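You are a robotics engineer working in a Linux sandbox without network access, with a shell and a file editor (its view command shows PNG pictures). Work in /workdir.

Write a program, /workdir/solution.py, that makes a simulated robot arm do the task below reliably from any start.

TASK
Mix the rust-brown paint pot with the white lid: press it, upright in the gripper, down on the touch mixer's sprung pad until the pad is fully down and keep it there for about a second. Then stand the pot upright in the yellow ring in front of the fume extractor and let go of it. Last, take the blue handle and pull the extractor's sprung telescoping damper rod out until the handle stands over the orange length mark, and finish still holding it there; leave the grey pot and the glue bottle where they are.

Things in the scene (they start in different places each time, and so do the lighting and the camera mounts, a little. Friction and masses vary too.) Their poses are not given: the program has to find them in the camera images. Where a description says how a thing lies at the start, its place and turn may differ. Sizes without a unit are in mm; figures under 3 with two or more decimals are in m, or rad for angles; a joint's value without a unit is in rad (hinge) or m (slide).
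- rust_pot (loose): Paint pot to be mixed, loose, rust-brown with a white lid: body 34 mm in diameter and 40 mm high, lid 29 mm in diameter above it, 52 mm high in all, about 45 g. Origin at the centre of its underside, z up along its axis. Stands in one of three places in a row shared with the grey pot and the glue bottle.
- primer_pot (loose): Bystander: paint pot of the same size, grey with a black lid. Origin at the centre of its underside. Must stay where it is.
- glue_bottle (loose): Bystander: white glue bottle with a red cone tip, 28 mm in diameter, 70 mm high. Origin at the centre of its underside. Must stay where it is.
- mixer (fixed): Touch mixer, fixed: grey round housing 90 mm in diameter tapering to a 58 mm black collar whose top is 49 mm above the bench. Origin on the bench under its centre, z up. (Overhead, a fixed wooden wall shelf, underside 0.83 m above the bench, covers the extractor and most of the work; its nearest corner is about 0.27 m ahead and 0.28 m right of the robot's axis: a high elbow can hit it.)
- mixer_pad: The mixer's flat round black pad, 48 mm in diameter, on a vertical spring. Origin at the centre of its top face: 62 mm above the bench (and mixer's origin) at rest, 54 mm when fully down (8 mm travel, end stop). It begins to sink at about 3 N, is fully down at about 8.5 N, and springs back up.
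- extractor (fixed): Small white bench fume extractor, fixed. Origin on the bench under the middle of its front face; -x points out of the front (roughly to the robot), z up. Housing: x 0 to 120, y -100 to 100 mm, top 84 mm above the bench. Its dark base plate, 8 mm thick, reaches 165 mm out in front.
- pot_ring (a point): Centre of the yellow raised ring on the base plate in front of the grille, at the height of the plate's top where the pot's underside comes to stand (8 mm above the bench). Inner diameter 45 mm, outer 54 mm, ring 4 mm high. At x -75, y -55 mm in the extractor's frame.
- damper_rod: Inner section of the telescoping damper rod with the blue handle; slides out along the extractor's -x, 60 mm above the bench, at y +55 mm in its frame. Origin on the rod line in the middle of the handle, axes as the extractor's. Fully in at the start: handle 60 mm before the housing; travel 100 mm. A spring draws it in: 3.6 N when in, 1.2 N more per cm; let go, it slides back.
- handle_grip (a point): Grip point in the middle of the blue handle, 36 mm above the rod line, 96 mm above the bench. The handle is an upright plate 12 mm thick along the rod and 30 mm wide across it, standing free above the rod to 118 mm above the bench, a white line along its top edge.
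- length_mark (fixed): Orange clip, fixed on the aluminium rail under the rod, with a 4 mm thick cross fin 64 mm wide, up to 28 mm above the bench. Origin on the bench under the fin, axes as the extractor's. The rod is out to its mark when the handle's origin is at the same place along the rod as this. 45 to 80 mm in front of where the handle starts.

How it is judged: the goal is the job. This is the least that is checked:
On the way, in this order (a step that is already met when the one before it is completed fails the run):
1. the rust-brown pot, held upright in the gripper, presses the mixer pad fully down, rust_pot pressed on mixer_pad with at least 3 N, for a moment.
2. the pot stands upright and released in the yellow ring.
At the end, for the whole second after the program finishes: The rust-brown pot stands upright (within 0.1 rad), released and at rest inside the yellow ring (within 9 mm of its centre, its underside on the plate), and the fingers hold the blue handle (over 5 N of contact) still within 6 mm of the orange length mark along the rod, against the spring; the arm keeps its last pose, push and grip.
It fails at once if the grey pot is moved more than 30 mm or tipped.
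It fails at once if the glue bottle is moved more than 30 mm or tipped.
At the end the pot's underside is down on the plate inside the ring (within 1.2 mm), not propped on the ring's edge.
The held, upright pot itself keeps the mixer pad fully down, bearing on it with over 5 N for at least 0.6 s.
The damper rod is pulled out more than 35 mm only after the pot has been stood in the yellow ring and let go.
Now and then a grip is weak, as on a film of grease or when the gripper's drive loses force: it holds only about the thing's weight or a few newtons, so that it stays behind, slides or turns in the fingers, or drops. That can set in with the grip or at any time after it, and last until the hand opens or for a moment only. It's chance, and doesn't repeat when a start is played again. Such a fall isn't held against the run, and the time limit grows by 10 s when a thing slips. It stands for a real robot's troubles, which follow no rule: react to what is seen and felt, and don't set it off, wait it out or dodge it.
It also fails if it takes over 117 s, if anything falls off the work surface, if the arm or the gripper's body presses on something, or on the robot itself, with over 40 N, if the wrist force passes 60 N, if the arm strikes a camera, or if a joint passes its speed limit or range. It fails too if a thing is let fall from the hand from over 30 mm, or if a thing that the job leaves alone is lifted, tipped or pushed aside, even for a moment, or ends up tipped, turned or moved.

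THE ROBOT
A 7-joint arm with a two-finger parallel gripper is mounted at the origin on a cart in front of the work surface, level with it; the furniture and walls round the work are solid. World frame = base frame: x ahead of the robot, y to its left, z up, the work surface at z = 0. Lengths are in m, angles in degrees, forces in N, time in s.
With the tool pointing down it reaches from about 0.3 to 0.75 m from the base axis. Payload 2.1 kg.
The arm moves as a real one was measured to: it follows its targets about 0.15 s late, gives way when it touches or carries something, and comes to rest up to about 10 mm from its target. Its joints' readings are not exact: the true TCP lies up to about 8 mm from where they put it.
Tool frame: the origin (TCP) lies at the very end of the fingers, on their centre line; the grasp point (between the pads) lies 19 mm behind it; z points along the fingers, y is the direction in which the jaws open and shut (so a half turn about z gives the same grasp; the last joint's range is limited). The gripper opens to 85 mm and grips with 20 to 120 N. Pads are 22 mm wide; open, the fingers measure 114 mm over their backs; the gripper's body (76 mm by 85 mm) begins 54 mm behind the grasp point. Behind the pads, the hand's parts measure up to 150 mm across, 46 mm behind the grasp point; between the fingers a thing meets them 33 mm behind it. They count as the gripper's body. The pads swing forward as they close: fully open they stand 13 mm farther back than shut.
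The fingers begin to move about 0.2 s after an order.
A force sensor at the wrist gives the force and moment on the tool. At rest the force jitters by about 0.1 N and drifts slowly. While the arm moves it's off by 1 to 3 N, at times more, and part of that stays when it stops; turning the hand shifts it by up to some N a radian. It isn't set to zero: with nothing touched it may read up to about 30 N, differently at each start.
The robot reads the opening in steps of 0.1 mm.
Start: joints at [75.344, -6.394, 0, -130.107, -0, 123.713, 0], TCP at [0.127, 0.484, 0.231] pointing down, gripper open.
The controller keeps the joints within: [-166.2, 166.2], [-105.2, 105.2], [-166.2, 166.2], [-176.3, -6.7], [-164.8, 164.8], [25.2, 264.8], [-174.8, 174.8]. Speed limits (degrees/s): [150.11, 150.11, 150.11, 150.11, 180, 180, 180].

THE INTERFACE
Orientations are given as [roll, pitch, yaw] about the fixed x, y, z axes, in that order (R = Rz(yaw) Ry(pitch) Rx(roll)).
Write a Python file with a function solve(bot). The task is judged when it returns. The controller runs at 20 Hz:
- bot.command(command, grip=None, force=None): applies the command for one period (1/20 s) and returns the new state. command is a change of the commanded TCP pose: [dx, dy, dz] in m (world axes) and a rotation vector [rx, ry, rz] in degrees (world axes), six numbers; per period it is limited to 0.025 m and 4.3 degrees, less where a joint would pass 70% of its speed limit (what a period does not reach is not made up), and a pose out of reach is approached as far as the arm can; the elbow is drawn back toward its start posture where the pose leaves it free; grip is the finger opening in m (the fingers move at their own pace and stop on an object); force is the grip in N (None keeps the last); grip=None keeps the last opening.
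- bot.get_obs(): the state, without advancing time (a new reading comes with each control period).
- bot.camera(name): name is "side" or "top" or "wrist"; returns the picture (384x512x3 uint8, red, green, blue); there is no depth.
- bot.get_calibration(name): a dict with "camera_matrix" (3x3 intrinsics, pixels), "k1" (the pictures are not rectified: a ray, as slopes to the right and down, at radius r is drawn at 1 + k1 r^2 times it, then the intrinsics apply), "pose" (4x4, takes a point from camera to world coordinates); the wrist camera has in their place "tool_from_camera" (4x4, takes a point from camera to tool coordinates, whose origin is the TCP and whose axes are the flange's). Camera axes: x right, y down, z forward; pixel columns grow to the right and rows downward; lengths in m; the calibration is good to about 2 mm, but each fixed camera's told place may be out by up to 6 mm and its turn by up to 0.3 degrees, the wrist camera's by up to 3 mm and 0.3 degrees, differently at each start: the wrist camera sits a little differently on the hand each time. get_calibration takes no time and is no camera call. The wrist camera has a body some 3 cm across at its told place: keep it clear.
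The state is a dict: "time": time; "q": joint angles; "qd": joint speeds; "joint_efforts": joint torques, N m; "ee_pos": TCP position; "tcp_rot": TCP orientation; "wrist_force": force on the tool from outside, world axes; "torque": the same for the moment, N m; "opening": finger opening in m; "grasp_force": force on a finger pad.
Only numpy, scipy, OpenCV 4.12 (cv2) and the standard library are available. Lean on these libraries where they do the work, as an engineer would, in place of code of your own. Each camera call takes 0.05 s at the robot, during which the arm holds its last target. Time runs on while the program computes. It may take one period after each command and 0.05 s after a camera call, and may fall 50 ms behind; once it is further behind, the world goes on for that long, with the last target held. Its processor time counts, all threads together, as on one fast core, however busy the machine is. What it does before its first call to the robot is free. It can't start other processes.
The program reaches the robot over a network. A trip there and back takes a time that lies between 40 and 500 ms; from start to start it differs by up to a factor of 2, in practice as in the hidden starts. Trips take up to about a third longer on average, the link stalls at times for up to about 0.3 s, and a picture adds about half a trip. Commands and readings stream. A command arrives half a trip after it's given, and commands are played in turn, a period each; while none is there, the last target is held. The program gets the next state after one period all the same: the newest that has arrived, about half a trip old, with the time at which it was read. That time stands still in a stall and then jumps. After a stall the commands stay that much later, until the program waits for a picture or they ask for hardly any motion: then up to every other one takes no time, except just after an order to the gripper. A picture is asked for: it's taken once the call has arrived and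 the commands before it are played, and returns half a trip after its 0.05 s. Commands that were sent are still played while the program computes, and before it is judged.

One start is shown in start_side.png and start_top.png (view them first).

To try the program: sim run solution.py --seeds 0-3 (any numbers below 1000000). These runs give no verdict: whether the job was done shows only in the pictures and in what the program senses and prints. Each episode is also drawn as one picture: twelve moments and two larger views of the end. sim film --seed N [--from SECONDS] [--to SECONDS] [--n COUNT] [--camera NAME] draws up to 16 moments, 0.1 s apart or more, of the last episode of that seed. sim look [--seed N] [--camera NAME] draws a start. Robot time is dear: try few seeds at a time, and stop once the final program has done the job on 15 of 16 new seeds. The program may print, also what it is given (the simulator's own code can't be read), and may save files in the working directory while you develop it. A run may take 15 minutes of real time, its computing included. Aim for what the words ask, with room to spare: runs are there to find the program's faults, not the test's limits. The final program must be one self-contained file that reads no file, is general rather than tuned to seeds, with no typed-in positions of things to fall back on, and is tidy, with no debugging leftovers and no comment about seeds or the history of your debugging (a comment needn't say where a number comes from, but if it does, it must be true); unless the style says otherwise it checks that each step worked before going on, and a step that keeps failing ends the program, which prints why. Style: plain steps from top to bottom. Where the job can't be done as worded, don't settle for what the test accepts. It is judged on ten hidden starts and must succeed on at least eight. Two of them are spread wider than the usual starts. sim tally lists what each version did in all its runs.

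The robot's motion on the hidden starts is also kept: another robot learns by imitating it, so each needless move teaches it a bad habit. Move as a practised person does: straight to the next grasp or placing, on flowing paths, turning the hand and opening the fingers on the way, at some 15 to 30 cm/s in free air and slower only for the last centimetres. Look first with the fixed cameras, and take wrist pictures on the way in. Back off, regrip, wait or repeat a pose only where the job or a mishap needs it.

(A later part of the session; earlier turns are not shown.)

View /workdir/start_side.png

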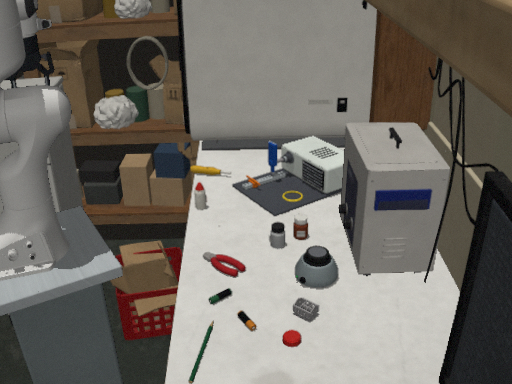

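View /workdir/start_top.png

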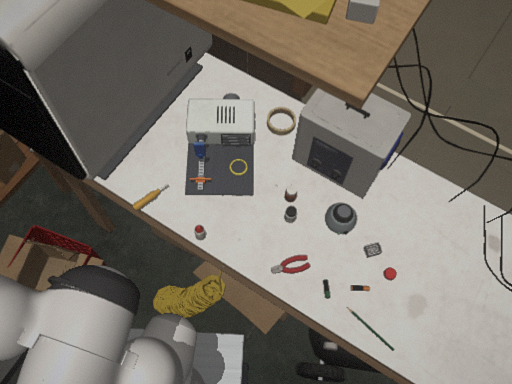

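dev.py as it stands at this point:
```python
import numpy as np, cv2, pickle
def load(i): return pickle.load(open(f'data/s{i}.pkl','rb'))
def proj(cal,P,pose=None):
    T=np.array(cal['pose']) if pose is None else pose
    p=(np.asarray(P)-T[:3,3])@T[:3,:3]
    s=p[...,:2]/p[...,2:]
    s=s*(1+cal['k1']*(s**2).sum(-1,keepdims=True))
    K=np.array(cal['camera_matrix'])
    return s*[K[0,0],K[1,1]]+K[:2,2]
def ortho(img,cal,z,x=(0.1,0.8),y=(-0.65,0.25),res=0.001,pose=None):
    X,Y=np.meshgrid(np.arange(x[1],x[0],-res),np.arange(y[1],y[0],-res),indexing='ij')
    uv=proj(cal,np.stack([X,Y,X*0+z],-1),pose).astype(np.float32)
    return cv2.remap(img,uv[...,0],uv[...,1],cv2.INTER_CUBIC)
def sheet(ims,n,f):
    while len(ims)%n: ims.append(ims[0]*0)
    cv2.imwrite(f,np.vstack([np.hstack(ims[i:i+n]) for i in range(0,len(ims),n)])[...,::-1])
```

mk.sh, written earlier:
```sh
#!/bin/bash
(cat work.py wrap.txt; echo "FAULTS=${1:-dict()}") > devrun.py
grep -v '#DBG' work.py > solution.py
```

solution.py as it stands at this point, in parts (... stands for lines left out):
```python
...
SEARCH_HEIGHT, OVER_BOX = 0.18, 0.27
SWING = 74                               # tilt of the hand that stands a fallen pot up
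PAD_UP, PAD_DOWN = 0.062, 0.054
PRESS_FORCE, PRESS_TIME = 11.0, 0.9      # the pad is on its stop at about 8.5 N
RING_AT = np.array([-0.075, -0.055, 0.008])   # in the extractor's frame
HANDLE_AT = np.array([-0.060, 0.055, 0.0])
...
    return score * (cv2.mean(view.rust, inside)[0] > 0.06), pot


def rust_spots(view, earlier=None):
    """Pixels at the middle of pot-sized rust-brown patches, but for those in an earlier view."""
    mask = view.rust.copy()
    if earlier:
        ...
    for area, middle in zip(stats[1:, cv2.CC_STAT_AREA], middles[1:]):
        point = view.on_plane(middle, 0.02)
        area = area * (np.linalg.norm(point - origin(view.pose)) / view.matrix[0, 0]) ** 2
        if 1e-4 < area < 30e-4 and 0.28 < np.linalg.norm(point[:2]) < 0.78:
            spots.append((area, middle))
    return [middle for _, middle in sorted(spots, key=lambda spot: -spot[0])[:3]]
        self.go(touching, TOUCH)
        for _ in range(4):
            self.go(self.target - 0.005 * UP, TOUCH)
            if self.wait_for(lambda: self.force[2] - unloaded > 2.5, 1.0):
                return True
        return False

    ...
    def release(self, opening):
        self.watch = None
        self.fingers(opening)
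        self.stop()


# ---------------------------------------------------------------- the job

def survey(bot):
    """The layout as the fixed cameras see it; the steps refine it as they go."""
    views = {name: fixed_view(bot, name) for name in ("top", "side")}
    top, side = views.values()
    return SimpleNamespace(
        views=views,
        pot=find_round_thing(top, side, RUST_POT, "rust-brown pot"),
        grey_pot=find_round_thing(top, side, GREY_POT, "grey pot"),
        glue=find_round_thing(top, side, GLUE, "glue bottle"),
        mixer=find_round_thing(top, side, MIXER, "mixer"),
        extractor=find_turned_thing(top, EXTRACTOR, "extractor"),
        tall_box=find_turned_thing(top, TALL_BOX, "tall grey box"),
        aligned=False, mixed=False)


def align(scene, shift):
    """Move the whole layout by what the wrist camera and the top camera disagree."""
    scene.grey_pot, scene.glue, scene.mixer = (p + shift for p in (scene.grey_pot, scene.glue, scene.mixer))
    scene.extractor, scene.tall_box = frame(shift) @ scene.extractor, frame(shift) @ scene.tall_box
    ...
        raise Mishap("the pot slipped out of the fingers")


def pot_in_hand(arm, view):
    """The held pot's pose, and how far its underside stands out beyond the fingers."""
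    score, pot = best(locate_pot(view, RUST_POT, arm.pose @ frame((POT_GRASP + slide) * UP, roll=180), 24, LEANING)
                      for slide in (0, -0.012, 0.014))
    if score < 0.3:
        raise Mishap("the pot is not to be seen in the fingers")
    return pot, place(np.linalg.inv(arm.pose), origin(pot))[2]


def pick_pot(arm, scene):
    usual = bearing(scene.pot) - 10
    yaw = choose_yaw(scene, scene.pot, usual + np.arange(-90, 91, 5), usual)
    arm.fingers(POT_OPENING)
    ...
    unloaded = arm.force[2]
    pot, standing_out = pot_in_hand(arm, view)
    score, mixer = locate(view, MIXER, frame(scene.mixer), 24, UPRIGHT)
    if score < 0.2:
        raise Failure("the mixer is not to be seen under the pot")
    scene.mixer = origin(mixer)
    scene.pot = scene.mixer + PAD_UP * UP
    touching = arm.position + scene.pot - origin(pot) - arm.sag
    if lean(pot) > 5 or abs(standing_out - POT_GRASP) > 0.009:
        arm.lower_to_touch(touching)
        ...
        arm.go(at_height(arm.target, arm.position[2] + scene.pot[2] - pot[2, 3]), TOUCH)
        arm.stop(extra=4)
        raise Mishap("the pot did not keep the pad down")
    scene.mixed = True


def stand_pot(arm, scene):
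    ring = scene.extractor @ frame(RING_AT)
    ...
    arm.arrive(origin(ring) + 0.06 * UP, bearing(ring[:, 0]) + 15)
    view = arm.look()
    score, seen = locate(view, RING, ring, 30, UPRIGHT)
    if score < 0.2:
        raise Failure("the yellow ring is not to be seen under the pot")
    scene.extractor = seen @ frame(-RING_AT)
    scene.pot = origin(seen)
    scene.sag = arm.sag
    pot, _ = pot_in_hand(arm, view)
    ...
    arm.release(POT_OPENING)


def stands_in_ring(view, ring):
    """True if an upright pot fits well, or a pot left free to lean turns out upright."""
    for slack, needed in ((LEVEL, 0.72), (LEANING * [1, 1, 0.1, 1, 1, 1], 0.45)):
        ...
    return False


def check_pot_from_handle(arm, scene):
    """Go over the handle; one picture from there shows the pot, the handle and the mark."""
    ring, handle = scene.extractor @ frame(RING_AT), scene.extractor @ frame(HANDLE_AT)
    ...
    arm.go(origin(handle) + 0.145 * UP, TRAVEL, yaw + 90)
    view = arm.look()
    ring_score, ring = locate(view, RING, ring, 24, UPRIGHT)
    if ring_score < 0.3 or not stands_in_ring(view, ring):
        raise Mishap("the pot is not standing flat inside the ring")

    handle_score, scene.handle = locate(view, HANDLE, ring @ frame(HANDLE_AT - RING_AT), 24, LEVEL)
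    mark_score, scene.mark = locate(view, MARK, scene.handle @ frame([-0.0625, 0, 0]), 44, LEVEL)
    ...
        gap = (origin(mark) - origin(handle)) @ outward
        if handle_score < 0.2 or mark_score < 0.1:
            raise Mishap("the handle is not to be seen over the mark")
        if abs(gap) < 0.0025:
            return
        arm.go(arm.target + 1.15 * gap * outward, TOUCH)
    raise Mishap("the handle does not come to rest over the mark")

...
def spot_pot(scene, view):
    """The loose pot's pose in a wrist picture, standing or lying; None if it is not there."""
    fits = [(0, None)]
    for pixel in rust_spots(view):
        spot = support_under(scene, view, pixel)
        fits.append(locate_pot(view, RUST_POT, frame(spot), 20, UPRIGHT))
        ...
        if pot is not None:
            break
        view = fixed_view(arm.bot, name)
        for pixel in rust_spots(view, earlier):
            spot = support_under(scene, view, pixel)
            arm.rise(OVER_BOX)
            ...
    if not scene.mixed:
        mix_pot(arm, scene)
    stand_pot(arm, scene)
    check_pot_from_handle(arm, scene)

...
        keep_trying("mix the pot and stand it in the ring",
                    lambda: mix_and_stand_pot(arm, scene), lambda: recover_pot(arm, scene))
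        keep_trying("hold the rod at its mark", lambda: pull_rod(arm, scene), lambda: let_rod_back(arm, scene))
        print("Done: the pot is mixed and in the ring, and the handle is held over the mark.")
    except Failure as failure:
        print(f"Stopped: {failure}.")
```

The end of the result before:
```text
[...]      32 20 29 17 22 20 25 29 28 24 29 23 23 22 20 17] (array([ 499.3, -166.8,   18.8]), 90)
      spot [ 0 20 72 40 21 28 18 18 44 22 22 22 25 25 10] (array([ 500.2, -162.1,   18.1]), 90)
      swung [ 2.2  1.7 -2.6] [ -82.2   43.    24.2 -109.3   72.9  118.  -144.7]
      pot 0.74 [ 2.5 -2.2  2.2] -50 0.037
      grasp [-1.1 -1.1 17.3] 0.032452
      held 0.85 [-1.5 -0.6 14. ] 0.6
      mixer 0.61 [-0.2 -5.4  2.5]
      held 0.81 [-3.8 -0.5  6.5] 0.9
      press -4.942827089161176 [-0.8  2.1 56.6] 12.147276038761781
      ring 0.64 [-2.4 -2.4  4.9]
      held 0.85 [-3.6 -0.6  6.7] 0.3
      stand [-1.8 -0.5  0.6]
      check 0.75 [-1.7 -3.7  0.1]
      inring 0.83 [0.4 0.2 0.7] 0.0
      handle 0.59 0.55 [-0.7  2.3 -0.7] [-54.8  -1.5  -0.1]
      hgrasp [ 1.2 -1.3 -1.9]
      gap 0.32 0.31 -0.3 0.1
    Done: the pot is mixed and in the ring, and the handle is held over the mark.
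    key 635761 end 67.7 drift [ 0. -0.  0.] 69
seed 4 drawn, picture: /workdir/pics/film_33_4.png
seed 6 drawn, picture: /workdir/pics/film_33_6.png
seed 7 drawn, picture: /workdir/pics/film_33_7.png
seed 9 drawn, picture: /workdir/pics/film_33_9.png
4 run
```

```bash
cd /workdir; cat > edit.py <<'E'
s=open('work.py').read()
def rep(a,b):
    global s
    assert s.count(a)==1,a
    s=s.replace(a,b)
def cut(a,b,new):
    global s
    i=s.index(a); j=s.index(b,i); s=s[:i]+new+s[j:]
rep("PRESS_TIME = 11.0, 0.9 ","PRESS_TIME = 11.0, 0.7 ")
rep('''TOUCH)
            if self.wait_for(lambda: self.force[2] - unloaded > 2.5, 1.0):''','''TOUCH)
            self.stop()
            if self.wait_for(lambda: self.force[2] - unloaded > 2.5, 0.6):''')
rep('''def rust_spots(view, earlier=None):
    """Pixels at the middle of pot-sized rust-brown patches, but for those in an earlier view."""''','''def rust_spots(view, near, earlier=None):
    """Middles of the largest pot-sized rust-brown patches near a point, but for an earlier view's."""''')
rep("0.28 < np.linalg.norm(point[:2]) < 0.78:","np.linalg.norm(point - near) < 0.35 and 0.3 < np.linalg.norm(point) < 0.76:")
rep("rust_spots(view):","rust_spots(view, scene.middle):")
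rep("rust_spots(view, earlier):","rust_spots(view, scene.middle, earlier):")
cut("def survey","def align",'''def survey(bot):
    """The layout as the fixed cameras see it; the steps refine it as they go."""
    top, side = fixed_view(bot, "top"), fixed_view(bot, "side")
    scene = SimpleNamespace(
        views={"top": top, "side": side},
        pot=find_round_thing(top, side, RUST_POT, "rust-brown pot"),
        grey_pot=find_round_thing(top, side, GREY_POT, "grey pot"),
        glue=find_round_thing(top, side, GLUE, "glue bottle"),
        mixer=find_round_thing(top, side, MIXER, "mixer"),
        extractor=find_turned_thing(top, EXTRACTOR, "extractor"),
        tall_box=find_turned_thing(top, TALL_BOX, "tall grey box"),
        aligned=False, mixed=False)
    scene.middle = (scene.pot + scene.mixer + place(scene.extractor, RING_AT)) / 3
    return scene


''')
cut("def pot_in_hand","def pick_pot",'''def pot_in_hand(arm, view):
    """The held pot's pose, and how far its underside stands out beyond the fingers (0 if unclear)."""
    guesses = [arm.pose @ frame((POT_GRASP + slide) * UP, roll=180) for slide in (0, -0.012, 0.014)]
    score, pot = best(locate_pot(view, RUST_POT, guess, 24, LEANING) for guess in guesses)
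    print("  held", round(score, 2), place(np.linalg.inv(arm.pose), origin(pot)) * 1000, round(lean(pot), 1))  #DBG
    if score < 0.3:
        return guesses[0], 0.0
    return pot, place(np.linalg.inv(arm.pose), origin(pot))[2]


''')
rep('''    if score < 0.2:
        raise Failure("the mixer is not to be seen under the pot")
    scene.mixer = origin(mixer)
''','''    if score > 0.25:
        scene.mixer = origin(mixer)
''')
rep('''    if score < 0.2:
        raise Failure("the yellow ring is not to be seen under the pot")
    scene.extractor = seen @ frame(-RING_AT)
    scene.pot = origin(seen)
''','''    if score > 0.25:
        scene.extractor = seen @ frame(-RING_AT)
    scene.pot = place(scene.extractor, RING_AT)
''')
rep("    scene.mixed = True\n",'''    scene.mixed = True
    print(f"Mixed: the pot held the pad down with {arm.force[2] - unloaded:.0f} N.")
''')
cut("def stands_in_ring","def check_pot_from",'''def check_pot_in_ring(view, ring):
    """Passes if an upright pot fits well, or if a pot left free to lean turns out upright."""
    for slack, needed in ((LEVEL, 0.72), (LEANING * [1, 1, 0.1, 1, 1, 1], 0.45)):
        score, pot = locate_pot(view, RUST_POT, ring, 16, slack)
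        off_centre = np.linalg.norm((origin(pot) - origin(ring))[:2])
        print("  inring", round(score, 2), (origin(pot) - origin(ring)) * 1000, round(lean(pot), 1))  #DBG
        if score > needed and lean(pot) < 3.5 and off_centre < 0.007:
            print(f"Placed: the pot stands {off_centre * 1000:.1f} mm from the ring's centre.")
            return
    raise Mishap("the pot is not standing flat inside the ring")


''')
rep('''    if ring_score < 0.3 or not stands_in_ring(view, ring):
        raise Mishap("the pot is not standing flat inside the ring")
''','''    if ring_score < 0.3:
        raise Mishap("the ring is not to be seen round the pot")
    check_pot_in_ring(view, ring)
''')
rep('''        if abs(gap) < 0.0025:
''','''        if abs(gap) < 0.0025:
            print(f"Pulled: the handle is held {abs(gap) * 1000:.1f} mm from the mark.")
''')
rep('''        print("Done: the pot is mixed and in the ring, and the handle is held over the mark.")
''','')
s=s.replace("check_pot_from_handle","look_from_over_handle")
open('work.py','w').write(s)
E
python3 edit.py; sed -i 's/SAVE=True/SAVE=False/' wrap.txt; ./mk.sh; sed -n '1,50p;255,700p' solution.py; sim run devrun.py --seeds 20-25
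```

```text
"""Mix the rust-brown pot, stand it in the yellow ring, and hold the damper rod at its mark.

The fixed cameras give the layout; a wrist picture on the way in refines each target.
Lengths are in m, angles in degrees, forces in N; shapes are written in mm.
"""
from collections import deque, namedtuple
from functools import cached_property
from types import SimpleNamespace

import cv2
import numpy as np
from scipy.optimize import least_squares
from scipy.spatial.transform import Rotation

cv2.setNumThreads(1)

PERIOD = 0.05
TRAVEL, NEAR, SLOW, TOUCH = 0.27, 0.16, 0.08, 0.035   # m/s, from free air to making contact
TURN_RATES = (70, 40)                    # degrees/s of yaw and of tilt
TRIES = 5

POT_GRASP = 0.016                        # TCP above the pot's underside
POT_MIDDLE, FALLEN_GRASP = 0.024, 0.009  # a fallen pot is taken this far along and below its axis
POT_WIDTH, POT_OPENING, POT_FORCE = 0.033, 0.056, 50
CARRY = 0.120                            # TCP height that takes the pot over everything in the row
SEARCH_HEIGHT, OVER_BOX = 0.18, 0.27
SWING = 74                               # tilt of the hand that stands a fallen pot up
PAD_UP, PAD_DOWN = 0.062, 0.054
PRESS_FORCE, PRESS_TIME = 11.0, 0.7      # the pad is on its stop at about 8.5 N
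RING_AT = np.array([-0.075, -0.055, 0.008])   # in the extractor's frame
HANDLE_AT = np.array([-0.060, 0.055, 0.0])
HANDLE_GRASP = 0.080
HANDLE_WIDTH, HANDLE_OPENING, HANDLE_FORCE = 0.012, 0.045, 70
ARM_GIVE = 0.0011                        # m per N
ZERO, UP = np.zeros(3), np.array([0.0, 0.0, 1.0])


class Mishap(Exception):
    """A step did not work, and may be tried again."""


class Failure(Exception):
    """The job cannot go on."""


# ---------------------------------------------------------------- geometry and shapes

def frame(position, yaw=0.0, pitch=0.0, roll=0.0):
    pose = np.eye(4)
    pose[:3, :3] = Rotation.from_euler("xyz", [roll, pitch, yaw], degrees=True).as_matrix()
    across = 2 * normals[:, None]
    contrast = view.sample(pixels - across, cues) - view.sample(pixels + across, cues)
    return view.shifted(shape, pose, shifts[np.clip(contrast, -0.12, 0.12).sum(axis=0).argmax()])


def locate(view, shape, guess, reach, slack):
    """Fit the shape's outline to the picture; (share of it that lies on edges, pose).

    slack is how far the fit may plausibly stray: mm along and degrees about the shape's axes.
    """
    start = search_edges(view, shape, guess, reach)

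    def pose_of(change):
        move = change * slack
        return start @ frame(move[:3] / 1000, *move[:2:-1])

    change = np.zeros(6)
    for width in (6, 3, 2):
        points, normals, cues = visible_edges(view, shape, pose_of(change))
        pixels = view.project(place(pose_of(change), points))
        along = np.arange(-width - 1, width + 1.1, 0.25)
        profile = view.sample(pixels[:, None] + along[:, None] * normals[:, None], cues)
        contrast = profile[:, :-8] - profile[:, 8:]
        peak = contrast.max(axis=1, keepdims=True)
        beside = np.abs(np.arange(contrast.shape[1]) - contrast.argmax(axis=1)[:, None]) < 7
        weights = np.clip(contrast - 0.6 * peak, 0, None) * beside + 1e-9
        edges = pixels + (weights @ along[4:-4] / weights.sum(axis=1))[:, None] * normals
        clear = peak[:, 0] > 0.045

        def misfit(change):
            return ((view.project(place(pose_of(change), points)) - edges) * normals).sum(axis=1)[clear]

        change = least_squares(lambda c: np.append(np.arctan(misfit(c) * 3 / width) * width / 3, c),
                               change, max_nfev=10).x
    return (np.abs(misfit(change)) < 1).sum() / len(points), pose_of(change)


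UPRIGHT = np.array([10, 10, 5, 0, 0, 0])
LEVEL = np.array([10, 10, 1, 0, 0, 0])
LEANING = np.array([10, 10, 10, 8, 8, 0])
LYING = np.array([2, 10, 10, 15, 0, 0])


def locate_pot(view, shape, guess, reach, slack):
    """As locate, but a fit that has no rust-brown inside it scores nothing."""
    score, pot = locate(view, shape, guess, reach, slack)
    inside = np.zeros(view.cues.shape[:2], np.uint8)
    cv2.fillConvexPoly(inside, cv2.convexHull(view.project(place(pot, RUST_POT[0].points)).astype(np.int32)), 1)
    return score * (cv2.mean(view.rust, inside)[0] > 0.06), pot


def rust_spots(view, near, earlier=None):
    """Middles of the largest pot-sized rust-brown patches near a point, but for an earlier view's."""
    mask = view.rust.copy()
    if earlier:
        mask[cv2.dilate(earlier.rust, np.ones((3, 3))) > 0] = 0
    _, _, stats, middles = cv2.connectedComponentsWithStats(mask)
    spots = []
    for area, middle in zip(stats[1:, cv2.CC_STAT_AREA], middles[1:]):
        point = view.on_plane(middle, 0.02)
        area = area * (np.linalg.norm(point - origin(view.pose)) / view.matrix[0, 0]) ** 2
        if 1e-4 < area < 30e-4 and np.linalg.norm(point - near) < 0.35 and 0.3 < np.linalg.norm(point) < 0.76:
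            spots.append((area, middle))
    return [middle for _, middle in sorted(spots, key=lambda spot: -spot[0])[:3]]


# ---------------------------------------------------------------- moving

class Arm:
    """Moves in straight legs, run through a smoothing window so that they flow into each other.

    A pose is (x, y, z, yaw, tilt): the hand points down, tilted about the line of its jaws.
    """
    WINDOW = np.hanning(11)[1:-1] / np.hanning(11).sum()

    def __init__(self, bot):
        self.bot = bot
        self.state = bot.get_obs()
        self.goal = np.array([*self.state["ee_pos"], self.state["tcp_rot"][2], 0.0])
        self.sent = self.goal.copy()
        self.trail = deque([self.goal] * len(self.WINDOW), maxlen=len(self.WINDOW))
        self.order = (None, None)
        self.watch = None

    @property
    def target(self):
        return self.goal[:3].copy()

    @property
    def position(self):
        return np.array(self.state["ee_pos"])

    @property
    def pose(self):
        return frame(self.state["ee_pos"], *self.state["tcp_rot"][::-1])

    @property
    def force(self):
        return np.array(self.state["wrist_force"])

    @property
    def sag(self):
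        """How far the arm stays from its target after coming down; the sideways part does not last."""
        error = self.position - self.target
        outward = frame(ZERO, bearing(self.target))[:3, 0]
        return (error @ outward) * outward + error[2] * UP

    def step(self):
        self.trail.append(self.goal)
        pose = self.WINDOW @ np.array(self.trail)
        turn = frame(ZERO, *pose[3:]) @ frame(ZERO, *self.sent[3:]).T
        turn = Rotation.from_matrix(turn[:3, :3]).as_rotvec(degrees=True)
        self.state = self.bot.command([*(pose - self.sent)[:3], *turn], *self.order)
        self.sent, self.order = pose, (None, None)
        if self.watch:
            self.watch(self.state)

    def fingers(self, opening, force=None):
        self.order = (opening, force)

    def go(self, position, speed, yaw=None, tilt=None):
        start = self.goal
        end = np.array([*position, start[3] if yaw is None else yaw, start[4] if tilt is None else tilt])
        duration = max(np.linalg.norm((end - start)[:3]) / speed, *np.abs(end - start)[3:] / TURN_RATES)
        for goal in np.linspace(start, end, max(1, round(duration / PERIOD)) + 1)[1:]:
            self.goal = goal
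            self.step()

    def stop(self, extra=0):
        for _ in range(len(self.WINDOW) - 1 + extra):
            self.step()

    def wait_for(self, condition, seconds):
        deadline = self.state["time"] + seconds
        while not condition():
            if self.state["time"] > deadline:
                return False
            self.step()
        return True

    def picture(self):
        picture = self.bot.camera("wrist")
        self.state = self.bot.get_obs()
        calibration = self.bot.get_calibration("wrist")
        return View(picture, calibration, self.pose @ calibration["tool_from_camera"])

    def look(self):
        self.stop(extra=3)
        return self.picture()

    def arrive(self, position, yaw=None):
        """Come down on a position from above, so that the arm sags as it will further down."""
        aside = at_height(self.target - position, 0)
        aside *= 0.03 / max(np.linalg.norm(aside), 0.03)
        self.go(position + aside + 0.04 * UP, TRAVEL, yaw)
        self.go(position + 0.02 * UP, NEAR)
        self.go(position, SLOW)

    def rise(self, height):
        if self.target[2] < height:
            self.go(at_height(self.target, height), NEAR)

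    def lower_to_touch(self, touching):
        """Lower the target to where contact is expected, and on until it is felt."""
        unloaded = self.force[2]
        self.go(touching + 0.015 * UP, SLOW)
        self.go(touching, TOUCH)
        for _ in range(4):
            self.go(self.target - 0.005 * UP, TOUCH)
            self.stop()
            if self.wait_for(lambda: self.force[2] - unloaded > 2.5, 0.6):
                return True
        return False

    def grip(self, force, width):
        """Close the fingers; True if they hold something about that wide."""
        self.fingers(0.0, force)
        self.wait_for(lambda: self.state["grasp_force"] > force / 2 or self.state["opening"] < 0.003, 1.5)
        return abs(self.state["opening"] - width) < 0.004 and self.state["grasp_force"] > force / 2

    def release(self, opening):
        self.watch = None
        self.fingers(opening)
        self.stop()


# ---------------------------------------------------------------- the job

def survey(bot):
    """The layout as the fixed cameras see it; the steps refine it as they go."""
    top, side = fixed_view(bot, "top"), fixed_view(bot, "side")
    scene = SimpleNamespace(
        views={"top": top, "side": side},
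        pot=find_round_thing(top, side, RUST_POT, "rust-brown pot"),
        grey_pot=find_round_thing(top, side, GREY_POT, "grey pot"),
        glue=find_round_thing(top, side, GLUE, "glue bottle"),
        mixer=find_round_thing(top, side, MIXER, "mixer"),
        extractor=find_turned_thing(top, EXTRACTOR, "extractor"),
        tall_box=find_turned_thing(top, TALL_BOX, "tall grey box"),
        aligned=False, mixed=False)
    scene.middle = (scene.pot + scene.mixer + place(scene.extractor, RING_AT)) / 3
    return scene


def align(scene, shift):
    """Move the whole layout by what the wrist camera and the top camera disagree."""
    scene.grey_pot, scene.glue, scene.mixer = (p + shift for p in (scene.grey_pot, scene.glue, scene.mixer))
    scene.extractor, scene.tall_box = frame(shift) @ scene.extractor, frame(shift) @ scene.tall_box
    scene.aligned = True


def room_for_hand(scene, spot, yaw):
    """The least gap between the open hand at a spot and the things round it."""
    housing = [place(scene.extractor, np.array([0.02, y, 0])) for y in np.linspace(-0.08, 0.08, 9)]
    things = [(scene.grey_pot, 0.017), (scene.glue, 0.014), (place(scene.extractor, HANDLE_AT), 0.016),
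              *[(point, 0.02) for point in housing]]
    if spot[2] < scene.mixer[2] + PAD_DOWN:
        things.append((scene.mixer, 0.045))
    hand = frame(spot, yaw)
    fingers = min(outside(place(np.linalg.inv(hand), centre), (0.016, 0.045)) - radius for centre, radius in things)
    from_box = place(np.linalg.inv(scene.tall_box @ frame([0.065, 0, 0])) @ hand, HAND_OUTLINE)
    return min(fingers, outside(from_box, (0.075, 0.12)).min())


def choose_yaw(scene, spot, yaws, usual):
    """The yaw that leaves the hand room enough, as near the usual one as may be."""
    yaw = max(yaws, key=lambda yaw: min(room_for_hand(scene, spot, yaw), 0.035) - 0.0001 * abs(yaw - usual))
    if room_for_hand(scene, spot, yaw) <= 0:
        raise Failure("the pot is too close to something else for the hand to take it")
    return yaw


def pot_is_held(state):
    if state["opening"] < 0.024:
        raise Mishap("the pot slipped out of the fingers")


def pot_in_hand(arm, view):
    """The held pot's pose, and how far its underside stands out beyond the fingers (0 if unclear)."""
    guesses = [arm.pose @ frame((POT_GRASP + slide) * UP, roll=180) for slide in (0, -0.012, 0.014)]
    score, pot = best(locate_pot(view, RUST_POT, guess, 24, LEANING) for guess in guesses)
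    if score < 0.3:
        return guesses[0], 0.0
    return pot, place(np.linalg.inv(arm.pose), origin(pot))[2]


def pick_pot(arm, scene):
    usual = bearing(scene.pot) - 10
    yaw = choose_yaw(scene, scene.pot, usual + np.arange(-90, 91, 5), usual)
    arm.fingers(POT_OPENING)
    arm.arrive(scene.pot + 0.09 * UP, yaw)
    score, pot = locate_pot(arm.look(), RUST_POT, frame(scene.pot), 40, UPRIGHT)
    if score < 0.4:
        raise Mishap("the pot is not standing where it was expected")
    if not scene.aligned:
        align(scene, origin(pot) - scene.pot)
    scene.pot = origin(pot)

    grasp = scene.pot + POT_GRASP * UP - arm.sag
    arm.go(grasp + 0.05 * UP, NEAR)
    arm.go(grasp + 0.02 * UP, NEAR)
    arm.go(grasp, SLOW)
    arm.stop()
    if not arm.grip(POT_FORCE, POT_WIDTH):
        raise Mishap("the fingers did not get a firm hold of the pot")
    arm.watch = pot_is_held


def mix_pot(arm, scene):
    arm.rise(CARRY)
    arm.arrive(scene.mixer + (PAD_UP + POT_GRASP + 0.028) * UP, bearing(scene.mixer))
    view = arm.look()
    unloaded = arm.force[2]
    pot, standing_out = pot_in_hand(arm, view)
    score, mixer = locate(view, MIXER, frame(scene.mixer), 24, UPRIGHT)
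    if score > 0.25:
        scene.mixer = origin(mixer)
    scene.pot = scene.mixer + PAD_UP * UP
    touching = arm.position + scene.pot - origin(pot) - arm.sag
    if lean(pot) > 5 or abs(standing_out - POT_GRASP) > 0.009:
        arm.lower_to_touch(touching)
        raise Mishap("the pot shifted in the fingers")

    touching += place(frame(ZERO, bearing(touching)), np.array([0.003, 0, 0]))   # the load pushes the arm inward
    on_stop = arm.position[2] + scene.mixer[2] + PAD_DOWN - pot[2, 3]
    arm.go(touching + 0.008 * UP, SLOW)
    arm.go(touching - (PAD_UP - PAD_DOWN + 0.015) * UP, SLOW * 2 / 3)

    def pressed():
        return arm.force[2] - unloaded > PRESS_FORCE

    def sliding():
        return arm.position[2] < on_stop - 0.007

    for _ in range(3):
        if arm.wait_for(lambda: pressed() or sliding(), 1.0):
            break
        arm.go(arm.target - 0.004 * UP, TOUCH)
    since, began = arm.state["time"], pressed()
    pot, standing_out = pot_in_hand(arm, arm.picture())
    eased = arm.wait_for(lambda: not pressed(), since + PRESS_TIME - arm.state["time"])
    if eased or not began or standing_out < 0.006 or lean(pot) > 5:
        arm.go(at_height(arm.target, arm.position[2] + scene.pot[2] - pot[2, 3]), TOUCH)
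        arm.stop(extra=4)
        raise Mishap("the pot did not keep the pad down")
    scene.mixed = True
    print(f"Mixed: the pot held the pad down with {arm.force[2] - unloaded:.0f} N.")


def stand_pot(arm, scene):
    ring = scene.extractor @ frame(RING_AT)
    arm.rise(CARRY)
    arm.go(at_height(arm.target + 0.8 * (origin(ring) - arm.target), CARRY), TRAVEL, bearing(ring[:, 0]))
    arm.arrive(origin(ring) + 0.06 * UP, bearing(ring[:, 0]) + 15)
    view = arm.look()
    score, seen = locate(view, RING, ring, 30, UPRIGHT)
    if score > 0.25:
        scene.extractor = seen @ frame(-RING_AT)
    scene.pot = place(scene.extractor, RING_AT)
    scene.sag = arm.sag
    pot, _ = pot_in_hand(arm, view)
    standing = arm.position + scene.pot - origin(pot)
    touching = standing - scene.sag
    for _ in range(3):
        if not arm.lower_to_touch(touching):
            raise Mishap("the pot did not meet the plate")
        miss = at_height(standing - arm.position, 0)
        if np.linalg.norm(miss) < 0.005:
            break
        touching += miss
        arm.go(arm.target + 0.02 * UP, SLOW)
        arm.stop(extra=10)
    arm.release(POT_OPENING)


def check_pot_in_ring(view, ring):
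    """Passes if an upright pot fits well, or if a pot left free to lean turns out upright."""
    for slack, needed in ((LEVEL, 0.72), (LEANING * [1, 1, 0.1, 1, 1, 1], 0.45)):
        score, pot = locate_pot(view, RUST_POT, ring, 16, slack)
        off_centre = np.linalg.norm((origin(pot) - origin(ring))[:2])
        if score > needed and lean(pot) < 3.5 and off_centre < 0.007:
            print(f"Placed: the pot stands {off_centre * 1000:.1f} mm from the ring's centre.")
            return
    raise Mishap("the pot is not standing flat inside the ring")


def look_from_over_handle(arm, scene):
    """Go over the handle; one picture from there shows the pot, the handle and the mark."""
    ring, handle = scene.extractor @ frame(RING_AT), scene.extractor @ frame(HANDLE_AT)
    yaw = bearing(ring[:, 0])
    arm.rise(0.10)
    arm.fingers(HANDLE_OPENING)
    arm.go(at_height(0.6 * origin(ring) + 0.4 * origin(handle), handle[2, 3] + 0.15), TRAVEL, yaw + 45)
    arm.go(origin(handle) + 0.145 * UP, TRAVEL, yaw + 90)
    view = arm.look()
    ring_score, ring = locate(view, RING, ring, 24, UPRIGHT)
    if ring_score < 0.3:
        raise Mishap("the ring is not to be seen round the pot")
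    check_pot_in_ring(view, ring)

    handle_score, scene.handle = locate(view, HANDLE, ring @ frame(HANDLE_AT - RING_AT), 24, LEVEL)
    mark_score, scene.mark = locate(view, MARK, scene.handle @ frame([-0.0625, 0, 0]), 44, LEVEL)
    if min(handle_score, mark_score) < 0.25:
        raise Failure("the handle and the length mark are not both to be seen")


def handle_is_held(state):
    if abs(state["opening"] - HANDLE_WIDTH) > 0.004 or state["grasp_force"] < 15:
        raise Mishap("the grip on the handle gave way")


def pull_rod(arm, scene):
    grasp = origin(scene.handle) + HANDLE_GRASP * UP - scene.sag
    if arm.target[2] > grasp[2] + 0.02:
        arm.go(grasp + 0.04 * UP, NEAR)
        arm.go(grasp + 0.015 * UP, NEAR)
        arm.go(grasp, SLOW)
        arm.stop()
    if not arm.grip(HANDLE_FORCE, HANDLE_WIDTH):
        raise Mishap("the fingers did not get a firm hold of the handle")
    arm.watch = handle_is_held

    outward = -scene.handle[:3, 0]
    length = (origin(scene.mark) - origin(scene.handle)) @ outward
    spring = 3.6 + 120 * length
    start = arm.position
    end = at_height(start + (length + ARM_GIVE * spring + 0.004) * outward, arm.target[2])
    arm.go(end - 0.015 * outward, NEAR)
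    arm.go(end, SLOW)
    for _ in range(TRIES):
        view = arm.look()
        handle_is_held(arm.state)
        handle_score, handle = locate(view, HANDLE, frame(arm.position - start) @ scene.handle, 20, LEVEL)
        mark_score, mark = locate(view, MARK, scene.mark, 16, LEVEL)
        gap = (origin(mark) - origin(handle)) @ outward
        if handle_score < 0.2 or mark_score < 0.1:
            raise Mishap("the handle is not to be seen over the mark")
        if abs(gap) < 0.0025:
            print(f"Pulled: the handle is held {abs(gap) * 1000:.1f} mm from the mark.")
            return
        arm.go(arm.target + 1.15 * gap * outward, TOUCH)
    raise Mishap("the handle does not come to rest over the mark")


# ---------------------------------------------------------------- after a mishap

def let_rod_back(arm, scene):
    """Bring the open fingers back round the handle, or over it if they have lost it."""
    arm.watch = None
    grasp = origin(scene.handle) + HANDLE_GRASP * UP - scene.sag
    if arm.state["opening"] > HANDLE_WIDTH - 0.004:
        arm.go(grasp, SLOW)
        arm.stop()
        arm.release(HANDLE_OPENING)
        arm.stop()
    else:
        arm.rise(grasp[2] + 0.06)
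        arm.fingers(HANDLE_OPENING)
        arm.go(grasp + 0.06 * UP, NEAR)


def support_under(scene, view, pixel):
    """The point of the pad, the base plate or the bench under a pot seen at a pixel."""
    on_pad = view.on_plane(pixel, scene.mixer[2] + PAD_UP + 0.02) - 0.02 * UP
    if np.linalg.norm((on_pad - scene.mixer)[:2]) < 0.03:
        return on_pad
    bench = scene.extractor[2, 3]
    point = view.on_plane(pixel, bench + 0.02)
    x, y, _ = place(np.linalg.inv(scene.extractor), point)
    return at_height(point, bench + RING_AT[2] * (-0.165 < x < 0 and abs(y) < 0.1))


def spot_pot(scene, view):
    """The loose pot's pose in a wrist picture, standing or lying; None if it is not there."""
    fits = [(0, None)]
    for pixel in rust_spots(view, scene.middle):
        spot = support_under(scene, view, pixel)
        fits.append(locate_pot(view, RUST_POT, frame(spot), 20, UPRIGHT))
        if best(fits)[0] > 0.7:
            break
        for heading in range(0, 360, 30):
            lying = frame(spot + 0.017 * UP, heading, pitch=90) @ frame(-0.02 * UP)
            fits.append(locate_pot(view, FALLEN_POT, lying, 10, LYING))
    score, pot = best(fits)
    return pot if score > 0.5 else None

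seed 20: ran (27.24 s, 1.02 s of it while the program computed)
  peaks (forces smoothed over 0.04 s; joint_speed as a share of its limit): {'wrist_N': 22.71, 'joint_speed': 0.33}
  printed:
      pot 0.79 [6.4 1.5 5.7] 17 0.035
      grasp [-0.3  0.3 16.2] 0.032984
      held 0.78 [-0.6  0.9 15.8] 1.6
      mixer 0.64 [-2.8 -3.7 -0.9]
      held 0.71 [-0.6  0.8 16.5] 0.9
      press 2.802167685749396 [-0.2  2.6 56.1] 21.572055685775794
    Mixed: the pot held the pad down with 22 N.
      ring 0.61 [ 0.5 -0.   2. ]
      held 0.85 [-0.5  0.9 16. ] 0.6
      stand [-1.2  0.4  0.4]
      check 0.77 [-0.4 -1.   0.3]
      inring 0.98 [0.7 0.2 0.7] 0.0
    Placed: the pot stands 0.8 mm from the ring's centre.
      handle 0.56 0.58 [-2.4  2.  -0.5] [-65.   -2.6  -0.1]
      hgrasp [-0.4 -0.3 -1.5]
      gap 0.35 0.32 -0.8 -0.1
    Pulled: the handle is held 0.8 mm from the mark.
    key 311496 end 24.0 drift [0. 0. 0.] 68
seed 21: ran (26.26 s, 0.87 s of it while the program computed)
  peaks (forces smoothed over 0.04 s; joint_speed as a share of its limit): {'wrist_N': 22.88, 'joint_speed': 0.4}
  printed:
      pot 0.88 [-0.2 -8.3  2.1] -65 0.036
      grasp [ 0.6  0.4 18. ] 0.032452
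      held 0.72 [-2.1 -0.1 14.3] 0.3
      mixer 0.62 [-2.1 -2.2  2.3]
      held 0.73 [-2.3  0.  14.1] 0.9
      press 1.9155721150692222 [-1.3 -0.1 56.1] 21.792119805795526
    Mixed: the pot held the pad down with 22 N.
      ring 0.62 [-4.4 -0.3  4.4]
      held 0.85 [-2.3  0.1 13.8] 1.2
      stand [-1.8 -0.6  1.4]
      check 0.75 [-0.3 -2.8  1.4]
      inring 0.95 [ 1.5 -0.5  0.8] 0.0
    Placed: the pot stands 1.6 mm from the ring's centre.
      handle 0.52 0.61 [-0.   1.4 -0.5] [-57.5  -0.7  -0.1]
      hgrasp [-0.8 -1.4 -0.6]
      gap 0.33 0.3 0.4 0.2
    Pulled: the handle is held 0.4 mm from the mark.
    key 385949 end 23.1 drift [0.  0.1 0. ] 68
seed 22: ran (27.72 s, 1.18 s of it while the program computed)
  peaks (forces smoothed over 0.04 s; joint_speed as a share of its limit): {'wrist_N': 23.21, 'joint_speed': 0.33}
  printed:
      pot 0.73 [7.8 1.4 0.9] -35 0.04
      grasp [ 0.9 -0.1 16.8] 0.032585
      held 0.74 [-2.8  0.  13.5] 1.0
      mixer 0.57 [-0.3 -5.6  1.9]
      held 0.74 [-3.   0.2 13.2] 0.9
      press 1.3888145545288832 [-0.7 -1.  55.7] 22.122773794261594
    Mixed: the pot held the pad down with 22 N.
      ring 0.61 [-1.3 -1.2  4.1]
      held 0.89 [-2.8  0.2 13.1] 0.7
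      stand [-1.   1.4  0.6]
      check 0.79 [-1.8 -0.6 -0.1]
      inring 0.97 [1.4 0.6 0.8] 0.0
    Placed: the pot stands 1.6 mm from the ring's centre.
      handle 0.54 0.57 [-3.8  1.9 -0.5] [-63.4  -3.1  -0.1]
      hgrasp [-0.4  0.2 -0.8]
      gap 0.39 0.38 -1.2 -0.2
    Pulled: the handle is held 1.2 mm from the mark.
    key 352037 end 24.5 drift [ 0.  0. -0.] 68
seed 23: ran (26.62 s, 1.03 s of it while the program computed)
  peaks (forces smoothed over 0.04 s; joint_speed as a share of its limit): {'wrist_N': 20.95, 'joint_speed': 0.46}
  printed:
      pot 0.79 [5.7 2.1 5.4] -87 0.035
      grasp [ 0.7 -0.4 17. ] 0.032319
      held 0.73 [-2.9 -1.  17.1] 1.6
      mixer 0.63 [ 0.1 -1.9  0.8]
      held 0.74 [-3.2 -0.8 16.4] 2.0
      press -0.03664336873203389 [ 0.3 -0.6 54.7] 19.953292479589706
    Mixed: the pot held the pad down with 20 N.
      ring 0.55 [0.4 3.1 3.7]
      held 0.84 [-3.5 -0.6 14.5] 2.2
      stand [-1.1 -0.2  0.8]
      check 0.77 [-1.6 -0.5  0.8]
      inring 0.95 [ 1.3 -0.8  0.6] 0.0
    Placed: the pot stands 1.6 mm from the ring's centre.
      handle 0.56 0.61 [-0.8  2.1 -0.4] [-56.5  -1.3  -0. ]
      hgrasp [-0.6 -1.2 -0.4]
      gap 0.38 0.3 0.6 0.4
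    Pulled: the handle is held 0.6 mm from the mark.
    key 542848 end 23.5 drift [ 0.  -0.  -0.1] 69
seed 24: ran (26.46 s, 0.95 s of it while the program computed)
  peaks (forces smoothed over 0.04 s; joint_speed as a share of its limit): {'wrist_N': 22.8, 'joint_speed': 0.34}
  printed:
      pot 0.87 [  8.3 -15.1   1. ] -40 0.038
      grasp [ 1.1  0.8 16.8] 0.032585
      held 0.71 [-2.   2.8 14.3] 1.6
      mixer 0.66 [-1.3  1.4  1.3]
      held 0.72 [-2.2  2.7 14.3] 0.8
      press 2.1597572414364525 [-2.5  2.4 56.2] 21.446723569272805
    Mixed: the pot held the pad down with 21 N.
      ring 0.53 [2.6 1.3 3.4]
      held 0.84 [-2.1  2.9 13.8] 0.5
      stand [-1.3 -0.7  1.6]
      check 0.77 [ 3.6 -1.5  1.2]
      inring 0.88 [ 0.9 -0.1  1.1] 0.0
    Placed: the pot stands 0.9 mm from the ring's centre.
      handle 0.63 0.55 [-1.9  2.  -0.4] [-59.3  -2.   -0.1]
      hgrasp [-2.8 -1.2 -0.3]
      gap 0.37 0.3 0.0 0.1
    Pulled: the handle is held 0.0 mm from the mark.
    key 390665 end 23.3 drift [-0.  0.  0.] 68
seed 25: ran (27.23 s, 0.68 s of it while the program computed)
  peaks (forces smoothed over 0.04 s; joint_speed as a share of its limit): {'wrist_N': 22.56, 'joint_speed': 0.32}
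  printed:
      pot 0.73 [10.4 -6.8  1.5] -49 0.035
      grasp [ 1.2  0.4 17.5] 0.032452
      held 0.7 [-2.3  2.2 13.8] 0.8
      mixer 0.56 [ 0.9 -3.   2.4]
      held 0.71 [-2.6  2.5 13.4] 1.1
      press 1.1109999570634854 [-0.4 -0.  55.6] 21.678128533619855
    Mixed: the pot held the pad down with 22 N.
      ring 0.53 [5.  3.3 3.7]
      held 0.89 [-2.6  2.5 12.9] 0.5
      stand [-0.7  1.6  1.4]
      check 0.84 [0.3 2.2 1.5]
      inring 0.88 [1.7 1.3 0.7] 0.0
    Placed: the pot stands 2.1 mm from the ring's centre.
      handle 0.59 0.66 [-2.   3.  -0.2] [-78.1  -2.8  -0.1]
      hgrasp [-3.   0.  -0.5]
      gap 0.42 0.33 0.5 0.0
    Pulled: the handle is held 0.5 mm from the mark.
    key 557601 end 23.9 drift [ 0.1 -0.  -0. ] 69
seed 20 drawn, picture: /workdir/pics/film_39_20.png
seed 21 drawn, picture: /workdir/pics/film_39_21.png
seed 22 drawn, picture: /workdir/pics/film_39_22.png
seed 23 drawn, picture: /workdir/pics/film_39_23.png
seed 24 drawn, picture: /workdir/pics/film_39_24.png
seed 25 drawn, picture: /workdir/pics/film_39_25.png
6 run
```

View /workdir/pics/film_39_25.png

```bash
cd /workdir; python3 - <<'E'
from dev import *
for k in (311496,385949,352037,542848,390665,557601):
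    d=pickle.load(open(f'data/r_{k}.pkl','rb'))
    S=sorted({o['time']:o for o in [l[2] for l in d['log']]+[p[2] for p in d['pics']]}.items())
    t=np.array([a for a,_ in S]); P=np.array([o['ee_pos'] for _,o in S]); F=np.array([o['wrist_force'][2] for _,o in S])-d['pics'][3][2]['wrist_force'][2]
    m=(t>d['pics'][3][2]['time'])&(t<d['pics'][5][2]['time'])&(F>9)
    tt=np.arange(0,t[-1],.25); Q=np.stack([np.interp(tt,t,P[:,i]) for i in range(3)],1); v=np.linalg.norm(np.diff(Q,axis=0),axis=1)*400
    print(k,'over 9 N for',round(t[m][-1]-t[m][0],2),'peak cm/s',v.max().round())
print(v.round().astype(int))
E
```

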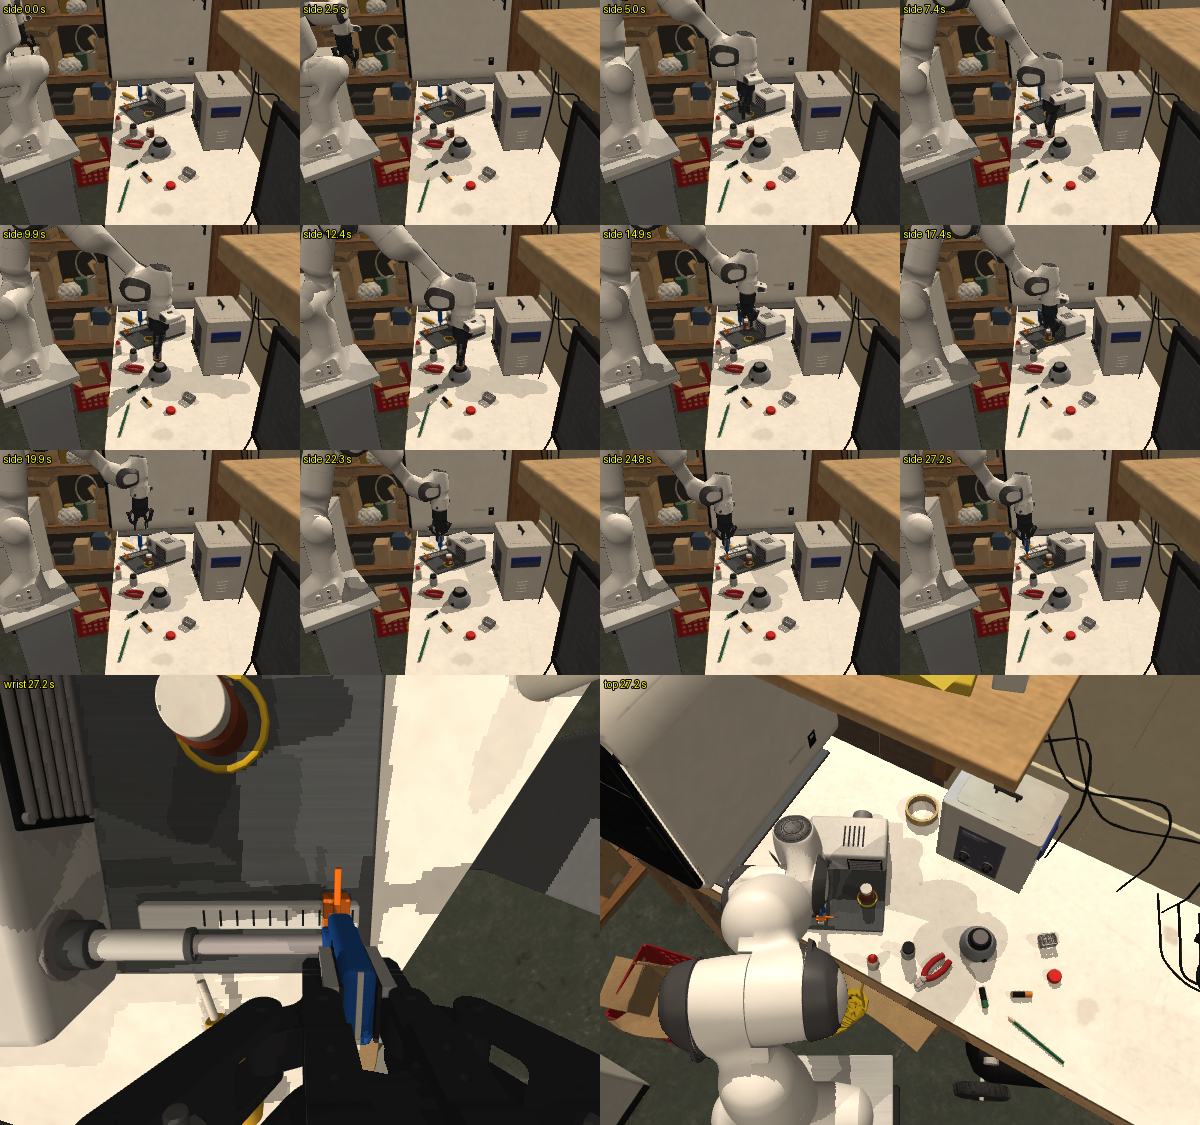

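```text
311496 over 9 N for 1.38 peak cm/s 30.0
385949 over 9 N for 1.32 peak cm/s 30.0
352037 over 9 N for 1.36 peak cm/s 30.0
542848 over 9 N for 1.23 peak cm/s 30.0
390665 over 9 N for 1.33 peak cm/s 32.0
557601 over 9 N for 1.31 peak cm/s 29.0
[ 0  0  0  0  0  0  2 19 29 28 27 27 27 26 25 27 27 26 22 12  3  3  0  0
  1  9 15  6  1  1  0  0  1 12 17 15 28 12  4  4  3  0  0  1  7  5  1  0
  0  0  0  0  4 13 24 27 27 23 13 10  2  2  1  0  0  3  8  4  2  0  0  1
  1  5 16 16 15 11 11  5  3  1  0  1  9 14  3  0  2  0  0  4 14  8  3  2
  0  0  0  0  0  0  0]
```

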